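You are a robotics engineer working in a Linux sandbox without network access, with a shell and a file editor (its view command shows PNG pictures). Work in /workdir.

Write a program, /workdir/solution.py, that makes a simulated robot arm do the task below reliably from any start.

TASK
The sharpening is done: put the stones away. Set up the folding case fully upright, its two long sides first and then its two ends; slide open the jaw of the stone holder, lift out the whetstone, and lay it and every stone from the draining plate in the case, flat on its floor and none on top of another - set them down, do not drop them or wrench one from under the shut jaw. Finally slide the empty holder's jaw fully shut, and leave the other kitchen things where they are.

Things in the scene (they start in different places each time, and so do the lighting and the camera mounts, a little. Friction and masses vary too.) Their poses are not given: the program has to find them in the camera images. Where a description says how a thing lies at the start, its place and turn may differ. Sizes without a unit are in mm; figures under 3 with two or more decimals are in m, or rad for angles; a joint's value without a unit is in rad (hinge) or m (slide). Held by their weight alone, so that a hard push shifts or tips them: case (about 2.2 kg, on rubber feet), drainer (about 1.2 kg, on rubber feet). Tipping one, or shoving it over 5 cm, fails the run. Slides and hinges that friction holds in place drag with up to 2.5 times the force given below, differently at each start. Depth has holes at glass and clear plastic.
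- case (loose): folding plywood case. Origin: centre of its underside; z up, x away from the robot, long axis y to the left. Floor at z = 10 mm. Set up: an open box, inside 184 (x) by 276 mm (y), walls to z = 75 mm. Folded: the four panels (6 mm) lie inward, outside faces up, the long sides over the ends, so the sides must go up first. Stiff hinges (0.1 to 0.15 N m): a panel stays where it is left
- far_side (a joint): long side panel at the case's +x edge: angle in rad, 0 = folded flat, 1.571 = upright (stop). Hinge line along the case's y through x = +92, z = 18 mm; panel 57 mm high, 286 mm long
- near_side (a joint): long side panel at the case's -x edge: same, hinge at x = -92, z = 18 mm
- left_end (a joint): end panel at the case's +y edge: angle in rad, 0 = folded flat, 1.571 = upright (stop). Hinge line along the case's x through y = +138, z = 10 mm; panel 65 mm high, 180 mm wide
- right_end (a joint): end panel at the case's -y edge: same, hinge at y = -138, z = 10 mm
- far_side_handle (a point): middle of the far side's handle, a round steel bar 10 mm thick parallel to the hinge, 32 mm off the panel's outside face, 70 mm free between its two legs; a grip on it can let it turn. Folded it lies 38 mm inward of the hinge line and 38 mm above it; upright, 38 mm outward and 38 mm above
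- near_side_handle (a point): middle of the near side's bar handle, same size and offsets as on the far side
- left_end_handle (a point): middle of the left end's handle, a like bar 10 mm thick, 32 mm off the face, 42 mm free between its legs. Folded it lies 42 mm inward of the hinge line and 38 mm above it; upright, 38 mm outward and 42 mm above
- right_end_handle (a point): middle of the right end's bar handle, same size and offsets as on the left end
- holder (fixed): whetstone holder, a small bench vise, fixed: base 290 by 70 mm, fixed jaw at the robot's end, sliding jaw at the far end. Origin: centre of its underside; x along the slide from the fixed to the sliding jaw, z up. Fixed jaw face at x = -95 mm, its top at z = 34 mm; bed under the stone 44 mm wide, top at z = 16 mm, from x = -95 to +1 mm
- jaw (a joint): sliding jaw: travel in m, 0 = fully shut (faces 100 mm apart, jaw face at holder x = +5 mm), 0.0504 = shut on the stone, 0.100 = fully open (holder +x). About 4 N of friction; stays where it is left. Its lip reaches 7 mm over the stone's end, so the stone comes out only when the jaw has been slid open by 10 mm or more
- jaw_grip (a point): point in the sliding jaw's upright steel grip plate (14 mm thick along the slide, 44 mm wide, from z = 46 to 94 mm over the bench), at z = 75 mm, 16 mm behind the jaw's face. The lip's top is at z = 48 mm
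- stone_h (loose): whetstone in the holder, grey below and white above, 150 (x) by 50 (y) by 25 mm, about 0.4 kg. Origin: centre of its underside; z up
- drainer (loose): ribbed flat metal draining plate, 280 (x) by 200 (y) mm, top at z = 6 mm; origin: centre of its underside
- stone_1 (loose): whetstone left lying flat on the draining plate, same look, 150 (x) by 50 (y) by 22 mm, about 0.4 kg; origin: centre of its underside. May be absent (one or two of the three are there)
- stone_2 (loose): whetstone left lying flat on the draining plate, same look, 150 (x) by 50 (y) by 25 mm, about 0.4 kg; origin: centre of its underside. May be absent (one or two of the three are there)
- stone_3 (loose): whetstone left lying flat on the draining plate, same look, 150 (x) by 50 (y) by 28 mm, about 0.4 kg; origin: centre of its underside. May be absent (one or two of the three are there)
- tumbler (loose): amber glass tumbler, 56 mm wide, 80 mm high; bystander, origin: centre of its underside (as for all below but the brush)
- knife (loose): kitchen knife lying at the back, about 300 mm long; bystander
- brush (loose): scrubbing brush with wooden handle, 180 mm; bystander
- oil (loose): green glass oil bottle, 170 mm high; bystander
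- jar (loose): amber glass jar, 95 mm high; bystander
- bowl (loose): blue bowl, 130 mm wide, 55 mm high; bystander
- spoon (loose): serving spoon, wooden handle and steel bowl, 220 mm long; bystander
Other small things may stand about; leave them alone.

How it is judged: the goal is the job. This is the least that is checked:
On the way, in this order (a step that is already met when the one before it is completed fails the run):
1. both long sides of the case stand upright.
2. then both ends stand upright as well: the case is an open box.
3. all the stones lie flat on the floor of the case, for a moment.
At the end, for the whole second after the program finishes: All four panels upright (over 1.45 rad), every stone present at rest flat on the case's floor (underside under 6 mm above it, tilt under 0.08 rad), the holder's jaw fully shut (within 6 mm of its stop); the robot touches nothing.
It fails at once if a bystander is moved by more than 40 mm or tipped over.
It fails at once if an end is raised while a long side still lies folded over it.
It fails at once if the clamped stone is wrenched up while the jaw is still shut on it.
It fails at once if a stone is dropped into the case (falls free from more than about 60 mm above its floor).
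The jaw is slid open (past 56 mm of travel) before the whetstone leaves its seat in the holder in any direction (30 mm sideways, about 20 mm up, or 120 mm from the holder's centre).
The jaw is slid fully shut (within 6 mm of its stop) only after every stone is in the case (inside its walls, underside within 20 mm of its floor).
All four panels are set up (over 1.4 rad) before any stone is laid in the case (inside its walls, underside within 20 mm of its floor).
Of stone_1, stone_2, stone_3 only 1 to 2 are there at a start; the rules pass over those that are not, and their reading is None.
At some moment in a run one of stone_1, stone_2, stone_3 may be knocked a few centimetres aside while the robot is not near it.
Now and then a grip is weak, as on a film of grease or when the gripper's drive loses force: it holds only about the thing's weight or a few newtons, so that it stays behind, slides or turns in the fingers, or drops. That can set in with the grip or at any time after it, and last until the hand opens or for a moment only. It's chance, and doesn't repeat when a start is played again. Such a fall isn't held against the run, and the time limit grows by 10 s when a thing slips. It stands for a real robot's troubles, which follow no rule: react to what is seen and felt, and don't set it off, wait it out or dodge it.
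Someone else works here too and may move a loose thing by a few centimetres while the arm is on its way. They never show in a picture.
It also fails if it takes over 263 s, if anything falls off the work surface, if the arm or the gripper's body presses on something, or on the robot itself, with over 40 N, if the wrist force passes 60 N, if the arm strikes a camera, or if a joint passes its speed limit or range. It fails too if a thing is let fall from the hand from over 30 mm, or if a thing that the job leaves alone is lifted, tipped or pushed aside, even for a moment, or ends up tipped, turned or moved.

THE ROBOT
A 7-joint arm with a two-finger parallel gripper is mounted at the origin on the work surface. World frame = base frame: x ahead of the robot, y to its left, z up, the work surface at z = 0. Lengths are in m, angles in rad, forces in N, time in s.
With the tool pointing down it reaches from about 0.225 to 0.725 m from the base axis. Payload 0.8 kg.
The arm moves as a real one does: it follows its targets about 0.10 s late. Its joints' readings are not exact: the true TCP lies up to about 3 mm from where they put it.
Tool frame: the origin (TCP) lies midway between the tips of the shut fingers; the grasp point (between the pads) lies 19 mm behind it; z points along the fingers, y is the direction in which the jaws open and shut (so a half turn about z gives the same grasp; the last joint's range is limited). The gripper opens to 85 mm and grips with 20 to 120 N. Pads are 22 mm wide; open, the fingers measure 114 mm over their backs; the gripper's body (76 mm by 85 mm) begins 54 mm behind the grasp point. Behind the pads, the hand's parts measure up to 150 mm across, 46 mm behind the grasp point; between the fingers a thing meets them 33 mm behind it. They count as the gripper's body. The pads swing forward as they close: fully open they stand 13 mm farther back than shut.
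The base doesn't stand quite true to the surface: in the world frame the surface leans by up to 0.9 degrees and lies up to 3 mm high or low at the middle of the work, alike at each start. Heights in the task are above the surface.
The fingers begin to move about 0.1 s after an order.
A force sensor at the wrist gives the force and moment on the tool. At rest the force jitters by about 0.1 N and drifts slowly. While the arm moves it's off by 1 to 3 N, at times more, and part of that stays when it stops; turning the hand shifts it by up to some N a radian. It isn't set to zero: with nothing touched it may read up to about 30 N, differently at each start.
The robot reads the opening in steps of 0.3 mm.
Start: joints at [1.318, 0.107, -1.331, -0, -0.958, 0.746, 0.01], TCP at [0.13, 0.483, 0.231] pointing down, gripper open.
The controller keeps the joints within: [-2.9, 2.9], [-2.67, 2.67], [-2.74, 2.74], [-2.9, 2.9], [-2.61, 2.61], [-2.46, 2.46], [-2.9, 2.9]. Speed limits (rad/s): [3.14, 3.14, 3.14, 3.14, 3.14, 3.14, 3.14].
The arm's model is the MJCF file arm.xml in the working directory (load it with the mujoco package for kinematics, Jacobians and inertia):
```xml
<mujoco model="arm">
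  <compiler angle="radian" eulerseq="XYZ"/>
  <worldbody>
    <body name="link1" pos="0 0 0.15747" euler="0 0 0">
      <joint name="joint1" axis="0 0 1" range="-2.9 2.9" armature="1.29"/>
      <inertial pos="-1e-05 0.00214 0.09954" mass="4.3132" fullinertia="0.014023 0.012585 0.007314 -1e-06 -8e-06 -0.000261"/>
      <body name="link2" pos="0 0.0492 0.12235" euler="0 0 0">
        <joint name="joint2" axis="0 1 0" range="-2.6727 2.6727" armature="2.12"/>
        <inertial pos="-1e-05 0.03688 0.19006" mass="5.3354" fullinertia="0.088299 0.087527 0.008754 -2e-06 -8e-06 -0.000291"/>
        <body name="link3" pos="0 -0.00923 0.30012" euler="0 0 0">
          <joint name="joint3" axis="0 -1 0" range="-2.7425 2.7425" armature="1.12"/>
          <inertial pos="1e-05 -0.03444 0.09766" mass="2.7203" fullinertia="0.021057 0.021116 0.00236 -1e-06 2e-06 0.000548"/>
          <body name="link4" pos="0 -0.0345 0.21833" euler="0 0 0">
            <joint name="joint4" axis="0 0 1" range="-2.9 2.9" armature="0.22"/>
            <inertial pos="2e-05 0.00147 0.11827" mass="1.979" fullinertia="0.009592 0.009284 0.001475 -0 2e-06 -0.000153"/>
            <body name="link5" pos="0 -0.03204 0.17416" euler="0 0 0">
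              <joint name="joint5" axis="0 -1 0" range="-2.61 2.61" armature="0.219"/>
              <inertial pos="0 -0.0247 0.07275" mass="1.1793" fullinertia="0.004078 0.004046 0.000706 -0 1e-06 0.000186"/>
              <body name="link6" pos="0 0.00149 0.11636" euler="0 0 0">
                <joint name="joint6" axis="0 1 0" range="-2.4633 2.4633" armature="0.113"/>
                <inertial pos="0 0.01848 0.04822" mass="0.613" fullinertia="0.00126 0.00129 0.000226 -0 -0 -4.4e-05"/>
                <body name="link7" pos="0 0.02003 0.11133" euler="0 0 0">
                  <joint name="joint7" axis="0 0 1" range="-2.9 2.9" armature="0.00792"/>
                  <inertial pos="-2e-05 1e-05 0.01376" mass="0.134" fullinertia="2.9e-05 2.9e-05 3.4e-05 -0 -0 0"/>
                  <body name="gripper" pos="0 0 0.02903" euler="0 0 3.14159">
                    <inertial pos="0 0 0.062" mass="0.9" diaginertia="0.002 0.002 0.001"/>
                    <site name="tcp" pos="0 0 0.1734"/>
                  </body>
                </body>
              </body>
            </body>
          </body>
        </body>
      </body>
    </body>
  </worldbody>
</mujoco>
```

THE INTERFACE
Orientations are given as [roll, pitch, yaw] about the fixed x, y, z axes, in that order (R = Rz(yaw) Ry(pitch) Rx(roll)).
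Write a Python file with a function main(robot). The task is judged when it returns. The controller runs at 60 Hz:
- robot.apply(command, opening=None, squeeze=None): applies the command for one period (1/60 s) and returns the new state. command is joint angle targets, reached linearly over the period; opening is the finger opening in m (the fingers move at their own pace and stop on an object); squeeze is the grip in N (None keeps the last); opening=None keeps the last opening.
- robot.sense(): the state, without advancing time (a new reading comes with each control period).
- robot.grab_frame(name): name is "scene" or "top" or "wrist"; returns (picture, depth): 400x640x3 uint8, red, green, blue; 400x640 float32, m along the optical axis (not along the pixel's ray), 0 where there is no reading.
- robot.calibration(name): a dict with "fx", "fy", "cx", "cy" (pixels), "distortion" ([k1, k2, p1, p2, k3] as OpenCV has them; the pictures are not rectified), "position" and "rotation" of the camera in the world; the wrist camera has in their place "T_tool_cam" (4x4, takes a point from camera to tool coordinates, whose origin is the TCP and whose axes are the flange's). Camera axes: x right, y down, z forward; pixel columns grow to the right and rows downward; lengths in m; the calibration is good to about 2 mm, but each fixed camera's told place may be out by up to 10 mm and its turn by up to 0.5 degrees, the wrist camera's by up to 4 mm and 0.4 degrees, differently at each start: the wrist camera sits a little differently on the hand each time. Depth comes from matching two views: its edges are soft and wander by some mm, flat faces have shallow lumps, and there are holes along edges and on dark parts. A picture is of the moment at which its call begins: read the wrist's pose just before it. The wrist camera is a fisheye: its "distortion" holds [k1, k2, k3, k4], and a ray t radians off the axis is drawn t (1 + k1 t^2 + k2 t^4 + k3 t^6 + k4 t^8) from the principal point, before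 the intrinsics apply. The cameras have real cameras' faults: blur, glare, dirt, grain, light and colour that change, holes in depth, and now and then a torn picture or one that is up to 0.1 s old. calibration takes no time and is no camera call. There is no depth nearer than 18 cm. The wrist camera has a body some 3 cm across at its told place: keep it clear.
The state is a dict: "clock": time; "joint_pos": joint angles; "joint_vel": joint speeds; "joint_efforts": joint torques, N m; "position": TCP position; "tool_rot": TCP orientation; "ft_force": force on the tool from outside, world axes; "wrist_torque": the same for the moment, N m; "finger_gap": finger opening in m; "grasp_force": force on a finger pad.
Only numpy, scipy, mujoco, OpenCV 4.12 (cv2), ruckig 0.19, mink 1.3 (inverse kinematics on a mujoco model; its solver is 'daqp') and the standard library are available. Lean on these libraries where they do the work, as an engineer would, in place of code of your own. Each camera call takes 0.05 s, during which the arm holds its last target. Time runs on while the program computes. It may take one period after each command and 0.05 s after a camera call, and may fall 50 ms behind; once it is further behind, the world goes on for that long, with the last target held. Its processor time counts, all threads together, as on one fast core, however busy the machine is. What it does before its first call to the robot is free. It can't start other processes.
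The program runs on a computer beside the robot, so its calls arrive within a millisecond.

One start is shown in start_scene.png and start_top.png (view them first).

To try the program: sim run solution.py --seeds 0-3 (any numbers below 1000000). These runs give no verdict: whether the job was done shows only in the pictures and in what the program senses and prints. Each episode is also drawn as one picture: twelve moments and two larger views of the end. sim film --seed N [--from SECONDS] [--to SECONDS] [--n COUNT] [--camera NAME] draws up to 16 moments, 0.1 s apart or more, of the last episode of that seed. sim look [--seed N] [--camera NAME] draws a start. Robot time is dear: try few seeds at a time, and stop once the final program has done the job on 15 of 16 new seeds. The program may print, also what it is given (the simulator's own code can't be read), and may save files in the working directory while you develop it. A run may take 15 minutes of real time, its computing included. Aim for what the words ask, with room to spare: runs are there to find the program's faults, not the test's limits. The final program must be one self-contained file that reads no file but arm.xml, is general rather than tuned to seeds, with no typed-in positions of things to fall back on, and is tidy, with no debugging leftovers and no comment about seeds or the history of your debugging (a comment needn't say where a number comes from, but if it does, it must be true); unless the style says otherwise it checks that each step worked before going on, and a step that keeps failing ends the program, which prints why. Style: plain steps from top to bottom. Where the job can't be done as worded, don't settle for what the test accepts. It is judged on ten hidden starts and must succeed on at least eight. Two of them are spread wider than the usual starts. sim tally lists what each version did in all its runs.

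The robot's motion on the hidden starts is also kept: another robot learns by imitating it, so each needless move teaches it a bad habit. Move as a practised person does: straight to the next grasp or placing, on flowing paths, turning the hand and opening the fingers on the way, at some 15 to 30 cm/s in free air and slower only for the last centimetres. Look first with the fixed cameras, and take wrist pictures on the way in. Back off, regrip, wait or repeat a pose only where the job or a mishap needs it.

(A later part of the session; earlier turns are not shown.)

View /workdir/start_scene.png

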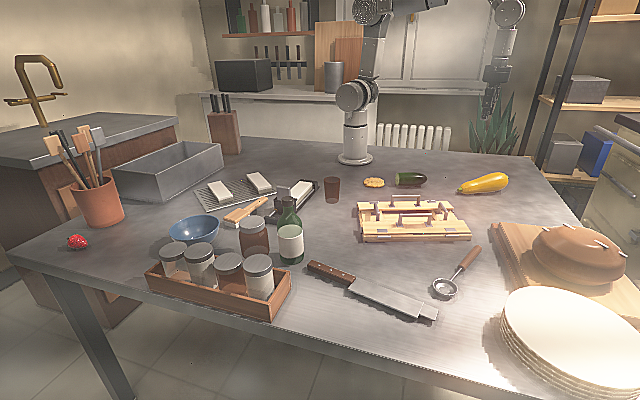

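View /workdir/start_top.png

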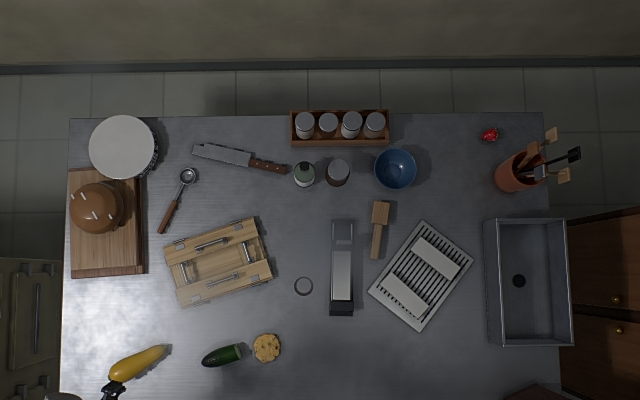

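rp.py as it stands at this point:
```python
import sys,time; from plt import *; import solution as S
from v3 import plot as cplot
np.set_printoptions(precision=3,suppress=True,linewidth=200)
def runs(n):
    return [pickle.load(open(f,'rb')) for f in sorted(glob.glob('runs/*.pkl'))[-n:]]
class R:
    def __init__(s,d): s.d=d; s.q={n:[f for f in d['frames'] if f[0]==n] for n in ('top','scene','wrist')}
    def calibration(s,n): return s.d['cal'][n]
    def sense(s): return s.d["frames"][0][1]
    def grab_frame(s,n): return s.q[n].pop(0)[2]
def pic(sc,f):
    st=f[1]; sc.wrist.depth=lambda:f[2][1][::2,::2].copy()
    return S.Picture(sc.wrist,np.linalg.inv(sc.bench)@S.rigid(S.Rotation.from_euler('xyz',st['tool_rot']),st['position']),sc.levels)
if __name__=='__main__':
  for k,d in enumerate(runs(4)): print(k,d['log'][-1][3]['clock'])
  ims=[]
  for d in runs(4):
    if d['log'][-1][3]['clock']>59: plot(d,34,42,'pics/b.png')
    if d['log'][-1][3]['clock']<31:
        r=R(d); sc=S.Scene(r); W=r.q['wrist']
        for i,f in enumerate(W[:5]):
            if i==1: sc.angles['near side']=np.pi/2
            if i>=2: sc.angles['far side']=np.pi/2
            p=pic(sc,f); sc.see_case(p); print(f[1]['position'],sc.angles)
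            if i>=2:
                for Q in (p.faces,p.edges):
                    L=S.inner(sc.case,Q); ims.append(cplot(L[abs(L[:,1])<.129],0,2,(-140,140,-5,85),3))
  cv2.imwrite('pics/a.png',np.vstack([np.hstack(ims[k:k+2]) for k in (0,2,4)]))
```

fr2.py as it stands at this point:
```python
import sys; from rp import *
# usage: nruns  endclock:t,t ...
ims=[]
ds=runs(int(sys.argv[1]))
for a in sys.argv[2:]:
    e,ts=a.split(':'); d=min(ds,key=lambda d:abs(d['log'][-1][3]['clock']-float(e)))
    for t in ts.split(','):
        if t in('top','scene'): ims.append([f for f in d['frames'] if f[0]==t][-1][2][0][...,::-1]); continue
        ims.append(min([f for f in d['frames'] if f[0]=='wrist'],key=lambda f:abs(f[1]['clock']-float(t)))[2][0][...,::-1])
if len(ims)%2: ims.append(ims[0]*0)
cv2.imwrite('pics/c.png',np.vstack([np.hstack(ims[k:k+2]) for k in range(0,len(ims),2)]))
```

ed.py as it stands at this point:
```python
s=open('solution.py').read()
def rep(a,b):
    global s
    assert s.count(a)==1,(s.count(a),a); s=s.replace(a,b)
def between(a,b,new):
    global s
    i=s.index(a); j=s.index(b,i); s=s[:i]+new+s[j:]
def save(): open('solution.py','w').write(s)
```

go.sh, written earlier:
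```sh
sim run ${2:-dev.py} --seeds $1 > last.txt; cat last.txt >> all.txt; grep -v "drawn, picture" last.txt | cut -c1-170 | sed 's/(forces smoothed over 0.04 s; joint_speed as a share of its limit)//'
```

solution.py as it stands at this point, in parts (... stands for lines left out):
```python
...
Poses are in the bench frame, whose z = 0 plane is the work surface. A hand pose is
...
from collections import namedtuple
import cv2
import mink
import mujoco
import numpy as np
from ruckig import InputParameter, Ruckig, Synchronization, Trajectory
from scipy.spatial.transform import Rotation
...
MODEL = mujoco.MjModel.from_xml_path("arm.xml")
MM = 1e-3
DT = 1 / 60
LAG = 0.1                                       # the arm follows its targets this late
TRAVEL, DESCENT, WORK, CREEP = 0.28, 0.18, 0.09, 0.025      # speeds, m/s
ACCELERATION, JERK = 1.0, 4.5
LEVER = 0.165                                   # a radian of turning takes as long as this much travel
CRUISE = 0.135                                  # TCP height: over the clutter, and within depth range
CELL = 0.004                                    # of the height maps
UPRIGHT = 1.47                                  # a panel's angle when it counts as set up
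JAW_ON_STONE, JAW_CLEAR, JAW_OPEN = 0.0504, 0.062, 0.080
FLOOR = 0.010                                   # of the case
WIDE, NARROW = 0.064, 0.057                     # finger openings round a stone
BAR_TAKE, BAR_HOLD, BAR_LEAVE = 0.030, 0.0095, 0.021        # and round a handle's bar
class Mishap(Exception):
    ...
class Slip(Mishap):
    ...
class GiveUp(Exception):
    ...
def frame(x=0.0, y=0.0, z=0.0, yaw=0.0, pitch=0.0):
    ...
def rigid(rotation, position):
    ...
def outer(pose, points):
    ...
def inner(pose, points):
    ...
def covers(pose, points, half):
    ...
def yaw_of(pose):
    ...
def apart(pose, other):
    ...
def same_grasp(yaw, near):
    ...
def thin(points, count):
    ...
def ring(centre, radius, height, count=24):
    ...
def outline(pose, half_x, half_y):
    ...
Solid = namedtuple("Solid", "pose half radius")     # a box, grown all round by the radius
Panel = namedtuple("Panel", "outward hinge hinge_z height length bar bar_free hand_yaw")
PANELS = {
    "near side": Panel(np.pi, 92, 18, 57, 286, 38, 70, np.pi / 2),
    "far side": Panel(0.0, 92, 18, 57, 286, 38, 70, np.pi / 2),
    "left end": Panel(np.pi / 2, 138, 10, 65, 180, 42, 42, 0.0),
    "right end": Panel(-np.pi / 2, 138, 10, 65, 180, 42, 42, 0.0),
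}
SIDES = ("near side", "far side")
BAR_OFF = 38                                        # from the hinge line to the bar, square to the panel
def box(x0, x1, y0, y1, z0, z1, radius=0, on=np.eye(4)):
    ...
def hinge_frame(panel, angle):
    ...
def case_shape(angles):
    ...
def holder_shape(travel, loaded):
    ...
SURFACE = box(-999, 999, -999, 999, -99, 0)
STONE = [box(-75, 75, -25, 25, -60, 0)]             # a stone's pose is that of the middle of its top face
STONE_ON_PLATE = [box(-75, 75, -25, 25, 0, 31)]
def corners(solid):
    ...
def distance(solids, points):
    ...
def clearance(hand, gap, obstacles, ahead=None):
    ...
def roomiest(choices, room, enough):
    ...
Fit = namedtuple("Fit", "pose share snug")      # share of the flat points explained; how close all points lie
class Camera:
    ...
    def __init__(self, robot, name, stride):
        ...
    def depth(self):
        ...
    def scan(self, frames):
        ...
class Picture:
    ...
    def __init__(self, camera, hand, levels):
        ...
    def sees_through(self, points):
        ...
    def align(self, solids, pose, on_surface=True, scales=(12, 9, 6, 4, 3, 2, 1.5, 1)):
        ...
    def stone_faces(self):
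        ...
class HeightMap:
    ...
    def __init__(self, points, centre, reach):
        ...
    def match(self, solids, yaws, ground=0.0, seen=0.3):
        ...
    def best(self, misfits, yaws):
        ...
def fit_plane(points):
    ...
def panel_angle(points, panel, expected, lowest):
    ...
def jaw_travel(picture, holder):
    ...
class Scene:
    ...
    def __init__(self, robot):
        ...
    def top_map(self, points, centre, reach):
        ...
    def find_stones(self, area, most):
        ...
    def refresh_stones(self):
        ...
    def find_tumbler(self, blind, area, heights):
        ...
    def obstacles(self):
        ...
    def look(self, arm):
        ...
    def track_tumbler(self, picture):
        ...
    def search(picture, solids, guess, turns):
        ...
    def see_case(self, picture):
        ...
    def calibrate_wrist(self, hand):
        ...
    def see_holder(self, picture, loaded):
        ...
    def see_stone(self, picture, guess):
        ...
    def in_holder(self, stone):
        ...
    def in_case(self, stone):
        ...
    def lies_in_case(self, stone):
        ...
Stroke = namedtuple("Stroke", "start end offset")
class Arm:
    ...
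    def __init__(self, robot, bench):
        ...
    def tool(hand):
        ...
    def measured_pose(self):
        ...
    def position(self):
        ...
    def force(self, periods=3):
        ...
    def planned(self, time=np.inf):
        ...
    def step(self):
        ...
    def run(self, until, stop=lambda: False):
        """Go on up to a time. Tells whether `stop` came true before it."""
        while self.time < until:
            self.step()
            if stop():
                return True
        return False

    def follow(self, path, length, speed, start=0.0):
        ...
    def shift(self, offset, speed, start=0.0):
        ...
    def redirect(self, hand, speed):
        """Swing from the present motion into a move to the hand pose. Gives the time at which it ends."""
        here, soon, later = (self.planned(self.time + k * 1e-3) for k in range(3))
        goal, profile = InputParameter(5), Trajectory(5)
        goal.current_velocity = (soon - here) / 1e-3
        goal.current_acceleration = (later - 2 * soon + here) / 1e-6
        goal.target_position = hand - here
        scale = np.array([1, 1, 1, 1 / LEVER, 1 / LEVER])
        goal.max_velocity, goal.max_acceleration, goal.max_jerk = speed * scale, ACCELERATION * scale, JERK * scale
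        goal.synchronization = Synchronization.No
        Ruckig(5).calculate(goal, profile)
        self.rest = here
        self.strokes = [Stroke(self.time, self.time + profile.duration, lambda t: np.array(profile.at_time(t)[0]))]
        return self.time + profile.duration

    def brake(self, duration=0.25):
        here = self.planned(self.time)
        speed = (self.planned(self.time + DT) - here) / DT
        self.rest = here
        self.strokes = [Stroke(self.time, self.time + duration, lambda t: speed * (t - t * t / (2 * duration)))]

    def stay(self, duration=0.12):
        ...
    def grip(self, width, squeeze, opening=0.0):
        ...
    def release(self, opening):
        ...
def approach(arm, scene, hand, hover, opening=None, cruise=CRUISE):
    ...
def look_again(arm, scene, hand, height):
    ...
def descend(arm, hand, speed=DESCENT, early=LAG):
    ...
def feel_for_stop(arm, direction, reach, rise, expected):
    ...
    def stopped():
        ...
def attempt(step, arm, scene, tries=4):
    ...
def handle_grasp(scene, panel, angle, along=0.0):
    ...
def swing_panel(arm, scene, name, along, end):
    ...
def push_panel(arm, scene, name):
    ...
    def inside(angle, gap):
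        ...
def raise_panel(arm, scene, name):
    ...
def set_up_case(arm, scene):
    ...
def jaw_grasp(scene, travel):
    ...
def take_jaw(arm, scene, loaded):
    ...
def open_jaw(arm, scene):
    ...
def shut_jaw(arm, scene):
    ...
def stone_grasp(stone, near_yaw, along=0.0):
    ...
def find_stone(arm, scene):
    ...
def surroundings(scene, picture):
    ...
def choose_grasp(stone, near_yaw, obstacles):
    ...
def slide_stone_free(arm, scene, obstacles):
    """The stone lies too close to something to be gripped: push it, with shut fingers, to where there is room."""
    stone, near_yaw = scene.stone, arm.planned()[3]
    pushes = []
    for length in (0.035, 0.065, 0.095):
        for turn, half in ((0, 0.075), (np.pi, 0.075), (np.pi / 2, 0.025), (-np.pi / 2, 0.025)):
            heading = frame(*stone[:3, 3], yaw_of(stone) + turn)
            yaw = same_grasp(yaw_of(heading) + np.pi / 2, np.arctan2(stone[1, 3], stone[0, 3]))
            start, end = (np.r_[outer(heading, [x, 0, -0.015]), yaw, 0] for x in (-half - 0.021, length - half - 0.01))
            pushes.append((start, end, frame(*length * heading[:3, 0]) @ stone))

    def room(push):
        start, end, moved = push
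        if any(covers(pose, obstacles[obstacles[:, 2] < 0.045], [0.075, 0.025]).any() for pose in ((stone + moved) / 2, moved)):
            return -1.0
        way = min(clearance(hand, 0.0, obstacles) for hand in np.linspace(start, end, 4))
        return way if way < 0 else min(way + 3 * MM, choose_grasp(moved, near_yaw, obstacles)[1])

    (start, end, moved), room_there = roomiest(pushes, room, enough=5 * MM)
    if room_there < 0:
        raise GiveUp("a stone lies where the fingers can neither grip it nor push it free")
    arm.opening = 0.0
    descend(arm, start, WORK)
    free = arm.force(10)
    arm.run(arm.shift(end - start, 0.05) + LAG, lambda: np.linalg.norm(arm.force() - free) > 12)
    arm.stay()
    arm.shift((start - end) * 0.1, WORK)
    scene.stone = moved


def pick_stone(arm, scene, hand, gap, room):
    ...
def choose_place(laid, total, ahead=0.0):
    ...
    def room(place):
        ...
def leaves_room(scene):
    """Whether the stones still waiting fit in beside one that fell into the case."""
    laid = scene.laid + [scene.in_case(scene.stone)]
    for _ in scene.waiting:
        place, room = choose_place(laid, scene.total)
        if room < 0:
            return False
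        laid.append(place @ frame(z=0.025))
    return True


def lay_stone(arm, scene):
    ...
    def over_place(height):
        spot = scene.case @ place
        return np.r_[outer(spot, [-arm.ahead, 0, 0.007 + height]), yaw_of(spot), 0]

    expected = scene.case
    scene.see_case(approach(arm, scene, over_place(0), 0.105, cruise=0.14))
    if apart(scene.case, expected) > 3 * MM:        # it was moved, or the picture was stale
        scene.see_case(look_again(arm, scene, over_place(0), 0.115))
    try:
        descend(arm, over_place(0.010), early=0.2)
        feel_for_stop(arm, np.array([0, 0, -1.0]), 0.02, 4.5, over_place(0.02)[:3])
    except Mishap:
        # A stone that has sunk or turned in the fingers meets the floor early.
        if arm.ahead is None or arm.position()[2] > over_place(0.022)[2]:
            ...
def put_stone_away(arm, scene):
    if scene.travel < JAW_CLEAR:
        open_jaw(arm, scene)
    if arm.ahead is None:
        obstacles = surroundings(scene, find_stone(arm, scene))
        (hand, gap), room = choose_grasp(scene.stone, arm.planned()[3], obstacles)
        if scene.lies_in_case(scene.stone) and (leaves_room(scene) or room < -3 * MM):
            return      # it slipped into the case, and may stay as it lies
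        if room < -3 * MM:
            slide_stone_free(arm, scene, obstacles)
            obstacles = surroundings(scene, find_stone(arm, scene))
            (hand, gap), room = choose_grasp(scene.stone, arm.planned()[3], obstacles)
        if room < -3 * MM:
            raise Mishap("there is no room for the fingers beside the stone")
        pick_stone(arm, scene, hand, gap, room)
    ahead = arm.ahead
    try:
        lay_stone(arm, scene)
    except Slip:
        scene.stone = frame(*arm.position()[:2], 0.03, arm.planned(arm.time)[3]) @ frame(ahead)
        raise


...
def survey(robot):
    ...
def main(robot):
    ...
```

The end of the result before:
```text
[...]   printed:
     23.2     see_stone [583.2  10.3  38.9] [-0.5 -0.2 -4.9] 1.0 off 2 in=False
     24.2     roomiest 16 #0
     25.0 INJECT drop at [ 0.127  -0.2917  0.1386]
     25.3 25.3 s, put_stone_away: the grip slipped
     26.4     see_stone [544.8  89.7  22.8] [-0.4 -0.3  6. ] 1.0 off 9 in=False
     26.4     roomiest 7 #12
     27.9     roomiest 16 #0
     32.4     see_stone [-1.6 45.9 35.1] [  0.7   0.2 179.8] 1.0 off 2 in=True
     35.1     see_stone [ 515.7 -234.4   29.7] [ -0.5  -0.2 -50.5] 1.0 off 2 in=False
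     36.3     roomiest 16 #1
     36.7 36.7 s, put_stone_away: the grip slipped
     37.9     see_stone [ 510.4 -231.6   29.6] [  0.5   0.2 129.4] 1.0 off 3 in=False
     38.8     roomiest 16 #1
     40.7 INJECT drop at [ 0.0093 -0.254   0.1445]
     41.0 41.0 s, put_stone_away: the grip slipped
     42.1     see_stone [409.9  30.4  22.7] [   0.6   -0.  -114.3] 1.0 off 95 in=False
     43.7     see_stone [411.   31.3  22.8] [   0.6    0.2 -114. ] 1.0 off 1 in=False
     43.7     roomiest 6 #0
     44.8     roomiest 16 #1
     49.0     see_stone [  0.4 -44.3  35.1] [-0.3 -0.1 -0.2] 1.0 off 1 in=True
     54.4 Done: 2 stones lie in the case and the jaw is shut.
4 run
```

```bash
cd /workdir; cat > sl.py <<'E'
from rp import *
import re
for d in runs(int(sys.argv[1])):
    for i,l in enumerate(d['out']):
        if 'slipped' in l and 'INJECT' not in d['out'][i-1]:
            t=float(l.split()[0]); L=[x for x in d['log'] if t-.6<x[3]['clock']<t+.03][::2]
            print(l); print(' gf ',*['%5.0f'%x[3]['grasp_force'] for x in L]); print(' gap',*['%5.1f'%(x[3]['finger_gap']*1e3) for x in L]); print(' z  ',*['%5.1f'%(x[3]['position'][2]*1e3) for x in L]); print(' fz ',*['%5.1f'%(x[3]['ft_force'][2]-L[0][3]['ft_force'][2]) for x in L])
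E
python sl.py 12; python fr2.py 4 36.9:26.2,29.7,35.9,scene
```

View /workdir/pics/c.png

```text
24.6 s, put_stone_away: the grip slipped
 gf      0     0     0     0     0     0     4    77    78    78    78    78    78    77    33    16    14    11     0
 gap  63.9  63.9  63.9  63.9  60.5  55.8  50.8  48.0  48.0  48.0  48.0  48.0  48.0  48.0  49.1  49.7  49.7  49.7  48.8
 z    25.2  23.0  21.8  21.3  21.2  21.4  21.6  22.6  22.3  22.3  22.3  22.3  22.3  22.3  22.6  23.9  26.8  31.0  36.7
 fz    0.0  -0.8  -0.1   0.4   0.2   0.4   5.7   0.2   8.0   5.8   4.3   5.9   3.6  -1.4  -2.2  -1.7  -1.1  -1.3  -0.7
26.8 s, put_stone_away: the grip slipped
 gf     76    76    76    76    76    76    76    76    76    76     0     0     0     0     0     0     0     0
 gap  48.0  48.0  48.0  48.0  48.0  48.0  48.0  48.0  48.0  48.0  51.6  51.9  51.9  51.9  51.9  51.9  48.5  43.8
 z   140.7 140.3 140.1 140.0 139.9 139.7 139.2 138.4 137.1 135.2 127.4 124.8 122.8 120.7 117.6 113.2 107.5 101.0
 fz    0.0   0.6   0.2   0.3  -0.2  -0.6   0.2   0.8   1.1   1.0   3.2   2.8   3.5   4.6   4.0   5.3   5.5   3.8
28.5 s, put_stone_away: the grip slipped
 gf      0     0     0    75    75    77    76    76    76    75    60    33    29    27    24    18     0     0     0
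 gap  56.9  55.5  51.1  48.3  48.3  48.3  48.3  48.3  48.3  48.3  48.5  49.1  49.4  49.4  49.4  49.4  46.6  41.6  36.3
 z     5.3   4.7   4.5   5.4   5.2   5.1   5.1   5.1   5.1   5.1   5.6   7.1  10.0  14.2  20.0  27.1  35.3  44.1  53.1
 fz    0.0   0.0   0.5   0.0  -1.5   9.8   1.9   2.6   1.4  -2.2  -2.9  -2.6  -2.3  -2.1  -2.7  -3.4  -0.7   0.1   1.1
36.7 s, put_stone_away: the grip slipped
 gf      0     0     0     0     0     0    77    78    78    78    78    78    78    34    33    29    25    14     0
 gap  63.9  63.9  63.9  60.5  55.8  50.8  48.3  48.3  48.3  48.3  48.3  48.3  48.3  49.1  49.1  49.1  49.1  49.1  45.5
 z    14.1  13.0  12.8  13.0  13.5  13.7  14.5  14.3  14.3  14.3  14.3  14.3  14.3  14.4  15.0  16.9  20.7  26.3  33.9
 fz    0.0   0.7   0.8   1.2   1.8   2.3   0.1   8.4   7.2   5.0   6.9   3.7   1.4  -1.9  -1.9  -2.1  -2.4  -1.1   0.0
37.7 s, put_stone_away: the grip slipped
 gf      0     0     0     0     0    44    75    76    75    76    76    76    75    75    55    49    38     0     0
 gap  63.9  63.9  62.5  58.0  53.3  48.5  47.7  47.7  47.7  47.7  47.7  47.7  47.7  47.7  48.3  48.3  48.3  46.0  41.0
 z    15.8  15.2  15.5  16.2  16.8  17.3  17.8  17.6  17.6  17.6  17.6  17.6  17.6  17.7  18.2  19.9  23.6  29.8  38.6
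 fz    0.0  -0.7  -0.2   0.2   0.3  12.6  -1.2   6.0   1.3   5.9   2.5   2.5  -1.3  -3.3  -4.7  -4.4  -5.1  -1.8  -2.3
```

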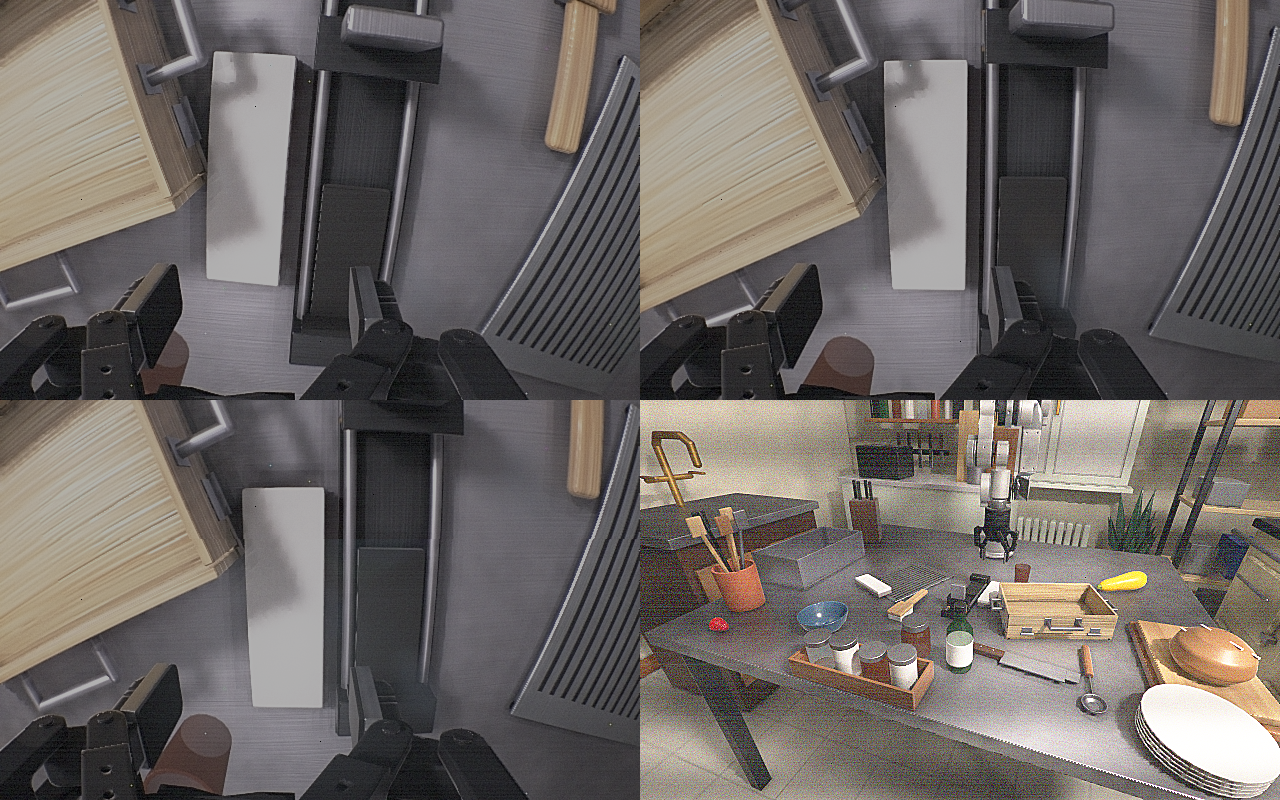

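```bash
cd /workdir; mv fault.py fault_off.py; python - <<'E'
from ed import *
rep('''        raise GiveUp("a stone lies where the fingers can neither grip it nor push it free")
''','''        return False
''')
rep("""    scene.stone = moved
""","""    scene.stone = moved
    return True
""")
rep('''"""The stone lies too close to something to be gripped: push it, with shut fingers, to where there is room."""''','''"""Push a stone that is too hemmed in to grip to where there is room. Tells whether there was a way to."""''')
rep("""        if room < -3 * MM:
            slide_stone_free(arm, scene, obstacles)
""","""        if room < -3 * MM and slide_stone_free(arm, scene, obstacles):
""")
rep("""        if room < -3 * MM:
            raise Mishap("there is no room""","""        if room < -7 * MM:      # the hand's outline is a little generous
            raise Mishap("there is no room""")
rep("def brake(self, duration=0.25)","def brake(self, duration=0.15)")
rep("over_place(0.022)[2]","over_place(0.018)[2]")
rep("""        goal.current_velocity = (soon - here) / 1e-3
        goal.current_acceleration = (later - 2 * soon + here) / 1e-6
        goal.target_position = hand - here
""","""        goal.current_velocity = np.round((soon - here) / 1e-3, 5)
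        goal.current_acceleration = np.round((later - 2 * soon + here) / 1e-6, 4)
        goal.target_position = np.round(hand - here, 6)
""")
save()
E
cat > chk.py <<'E'
from rp import *
ims=[]
for d in runs(int(sys.argv[1])):
    row=[]
    for n,crop in (('top',np.s_[100:350,130:500]),('scene',np.s_[110:360,150:520])):
        F=[f[2][0] for f in d['frames'] if f[0]==n]; g=[cv2.cvtColor(x,cv2.COLOR_RGB2GRAY)[crop].astype('f4') for x in (F[0],F[-1])]
        g=[np.clip((x-x.mean())/x.std()*55+128,0,255).astype(np.uint8) for x in g]; row.append(np.dstack([g[1],g[1],g[0]]))
    im=np.hstack(row); cv2.putText(im,'%.1f'%d['log'][-1][3]['clock'],(5,18),0,.6,(0,255,0),2); ims.append(im)
if len(ims)%2: ims.append(ims[0]*0)
cv2.imwrite('pics/c.png',np.vstack([np.hstack(ims[k:k+2]) for k in range(0,len(ims),2)]))
E
cat > sm.sh <<'E'
grep -E "^seed.*(ran|stop|fail|err)|peaks|Done|Stopped| s, |Trace|Error|in=True|roomiest (-|[0-2] )|False [-0-9]" last.txt | sed 's/(forces smoothed over 0.04 s; joint_speed as a share of its limit)//' | cut -c1-190
E
bash go.sh 20-27 >/dev/null; bash sm.sh; python chk.py 8; python plt.py -1 0 25 a;  python plt.py -1 22 47 b
```

View /workdir/pics/c.png

View /workdir/pics/b.png

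```text
seed 20: ran (47.64 s, 0.51 s of it while the program computed)
  peaks : {'wrist_N': 20.54, 'joint_speed': 0.62}; upsets: ['case was moved 26 mm at 1.5 s']
     29.2     see_stone [-1.2 45.1 34.9] [-0.3 -0.1 -0.6] 1.0 off 1 in=True
     33.3 33.3 s, put_stone_away: the grip slipped
     40.6     see_stone [  0.1 -45.2  31.9] [-0.2 -0.2  0. ] 1.0 off 0 in=True
     46.1 Done: 2 stones lie in the case and the jaw is shut.
seed 21: ran (43.41 s, 0.24 s of it while the program computed)
  peaks : {'wrist_N': 15.26, 'joint_speed': 0.61}; upsets: ['stone_3 knocked at 37.9 s']
     29.0     see_stone [-1.2 45.  35. ] [-0.5 -0.  -0.1] 1.0 off 1 in=True
     37.1     see_stone [  0.7 -45.5  38. ] [-0.3 -0.   0.2] 1.0 off 1 in=True
     41.9 Done: 2 stones lie in the case and the jaw is shut.
seed 22: ran (54.21 s, 0.62 s of it while the program computed)
  peaks : {'wrist_N': 18.8, 'joint_speed': 0.62}
     28.3     see_stone [-1.6 71.2 35. ] [  0.5   0.1 179.4] 1.0 off 2 in=True
     38.1     see_stone [ 1.3 -0.  32. ] [   0.3    0.1 -179.9] 1.0 off 1 in=True
     47.5     see_stone [  1.  -71.1  34.7] [  0.3   0.2 179.9] 1.0 off 1 in=True
     52.7 Done: 3 stones lie in the case and the jaw is shut.
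seed 23: ran (44.91 s, 0.46 s of it while the program computed)
  peaks : {'wrist_N': 18.15, 'joint_speed': 0.61}; upsets: ['case was moved 27 mm at 1.9 s', 'stone_1 knocked at 39.0 s']
     28.9     see_stone [-0.5 45.  35.1] [  0.3   0.  179.2] 1.0 off 1 in=True
     38.2     see_stone [  1.  -45.1  32. ] [  0.2  -0.  179.5] 1.0 off 1 in=True
     43.4 Done: 2 stones lie in the case and the jaw is shut.
seed 24: ran (54.19 s, 0.46 s of it while the program computed)
  peaks : {'wrist_N': 17.5, 'joint_speed': 0.61}; upsets: ['case was moved 35 mm at 1.8 s', 'stone_1 knocked at 28.8 s']
     29.0     see_stone [-0.4 71.  34.8] [-0.4  0.  -0.6] 1.0 off 0 in=True
     38.0     see_stone [ 0.8  0.2 37.6] [-0.4 -0.1  0.1] 1.0 off 1 in=True
     47.4     see_stone [  1.1 -71.   31.9] [   0.3    0.1 -179.6] 1.0 off 1 in=True
     52.6 Done: 3 stones lie in the case and the jaw is shut.
seed 25: ran (52.38 s, 0.37 s of it while the program computed)
  peaks : {'wrist_N': 16.47, 'joint_speed': 0.61}
     28.0     see_stone [-0.4 70.7 35. ] [-0.3  0.1  0.1] 1.0 off 0 in=True
     36.9     see_stone [ 1.5  0.1 34.7] [  0.7   0.2 179.6] 1.0 off 1 in=True
     45.7     see_stone [  0.5 -71.   31.9] [  0.6   0.  179.8] 1.0 off 1 in=True
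     50.9 Done: 3 stones lie in the case and the jaw is shut.
seed 26: ran (55.14 s, 0.36 s of it while the program computed)
  peaks : {'wrist_N': 16.74, 'joint_speed': 0.61}; upsets: ['stone_1 knocked at 52.8 s']
     29.4     see_stone [-0.6 71.2 35. ] [  0.3   0.  179.4] 1.0 off 1 in=True
     38.7     see_stone [ 1.8  0.7 37.8] [-0.7 -0.1 -0.1] 1.0 off 2 in=True
     48.4     see_stone [ -0.2 -70.5  32. ] [-0.6 -0.2  0.1] 1.0 off 1 in=True
     53.6 Done: 3 stones lie in the case and the jaw is shut.
seed 27: ran (54.11 s, 0.36 s of it while the program computed)
  peaks : {'wrist_N': 23.7, 'joint_speed': 0.63}; upsets: ['case was moved 32 mm at 1.5 s']
     29.2     see_stone [-0.9 71.4 35.1] [  0.3   0.1 179.7] 1.0 off 1 in=True
     38.3     see_stone [ 1.2 -0.4 38.1] [   0.3    0.1 -179.7] 1.0 off 1 in=True
     47.3     see_stone [  1.4 -70.9  32.2] [-0.1 -0.1 -0.1] 1.0 off 1 in=True
     52.6 Done: 3 stones lie in the case and the jaw is shut.
```

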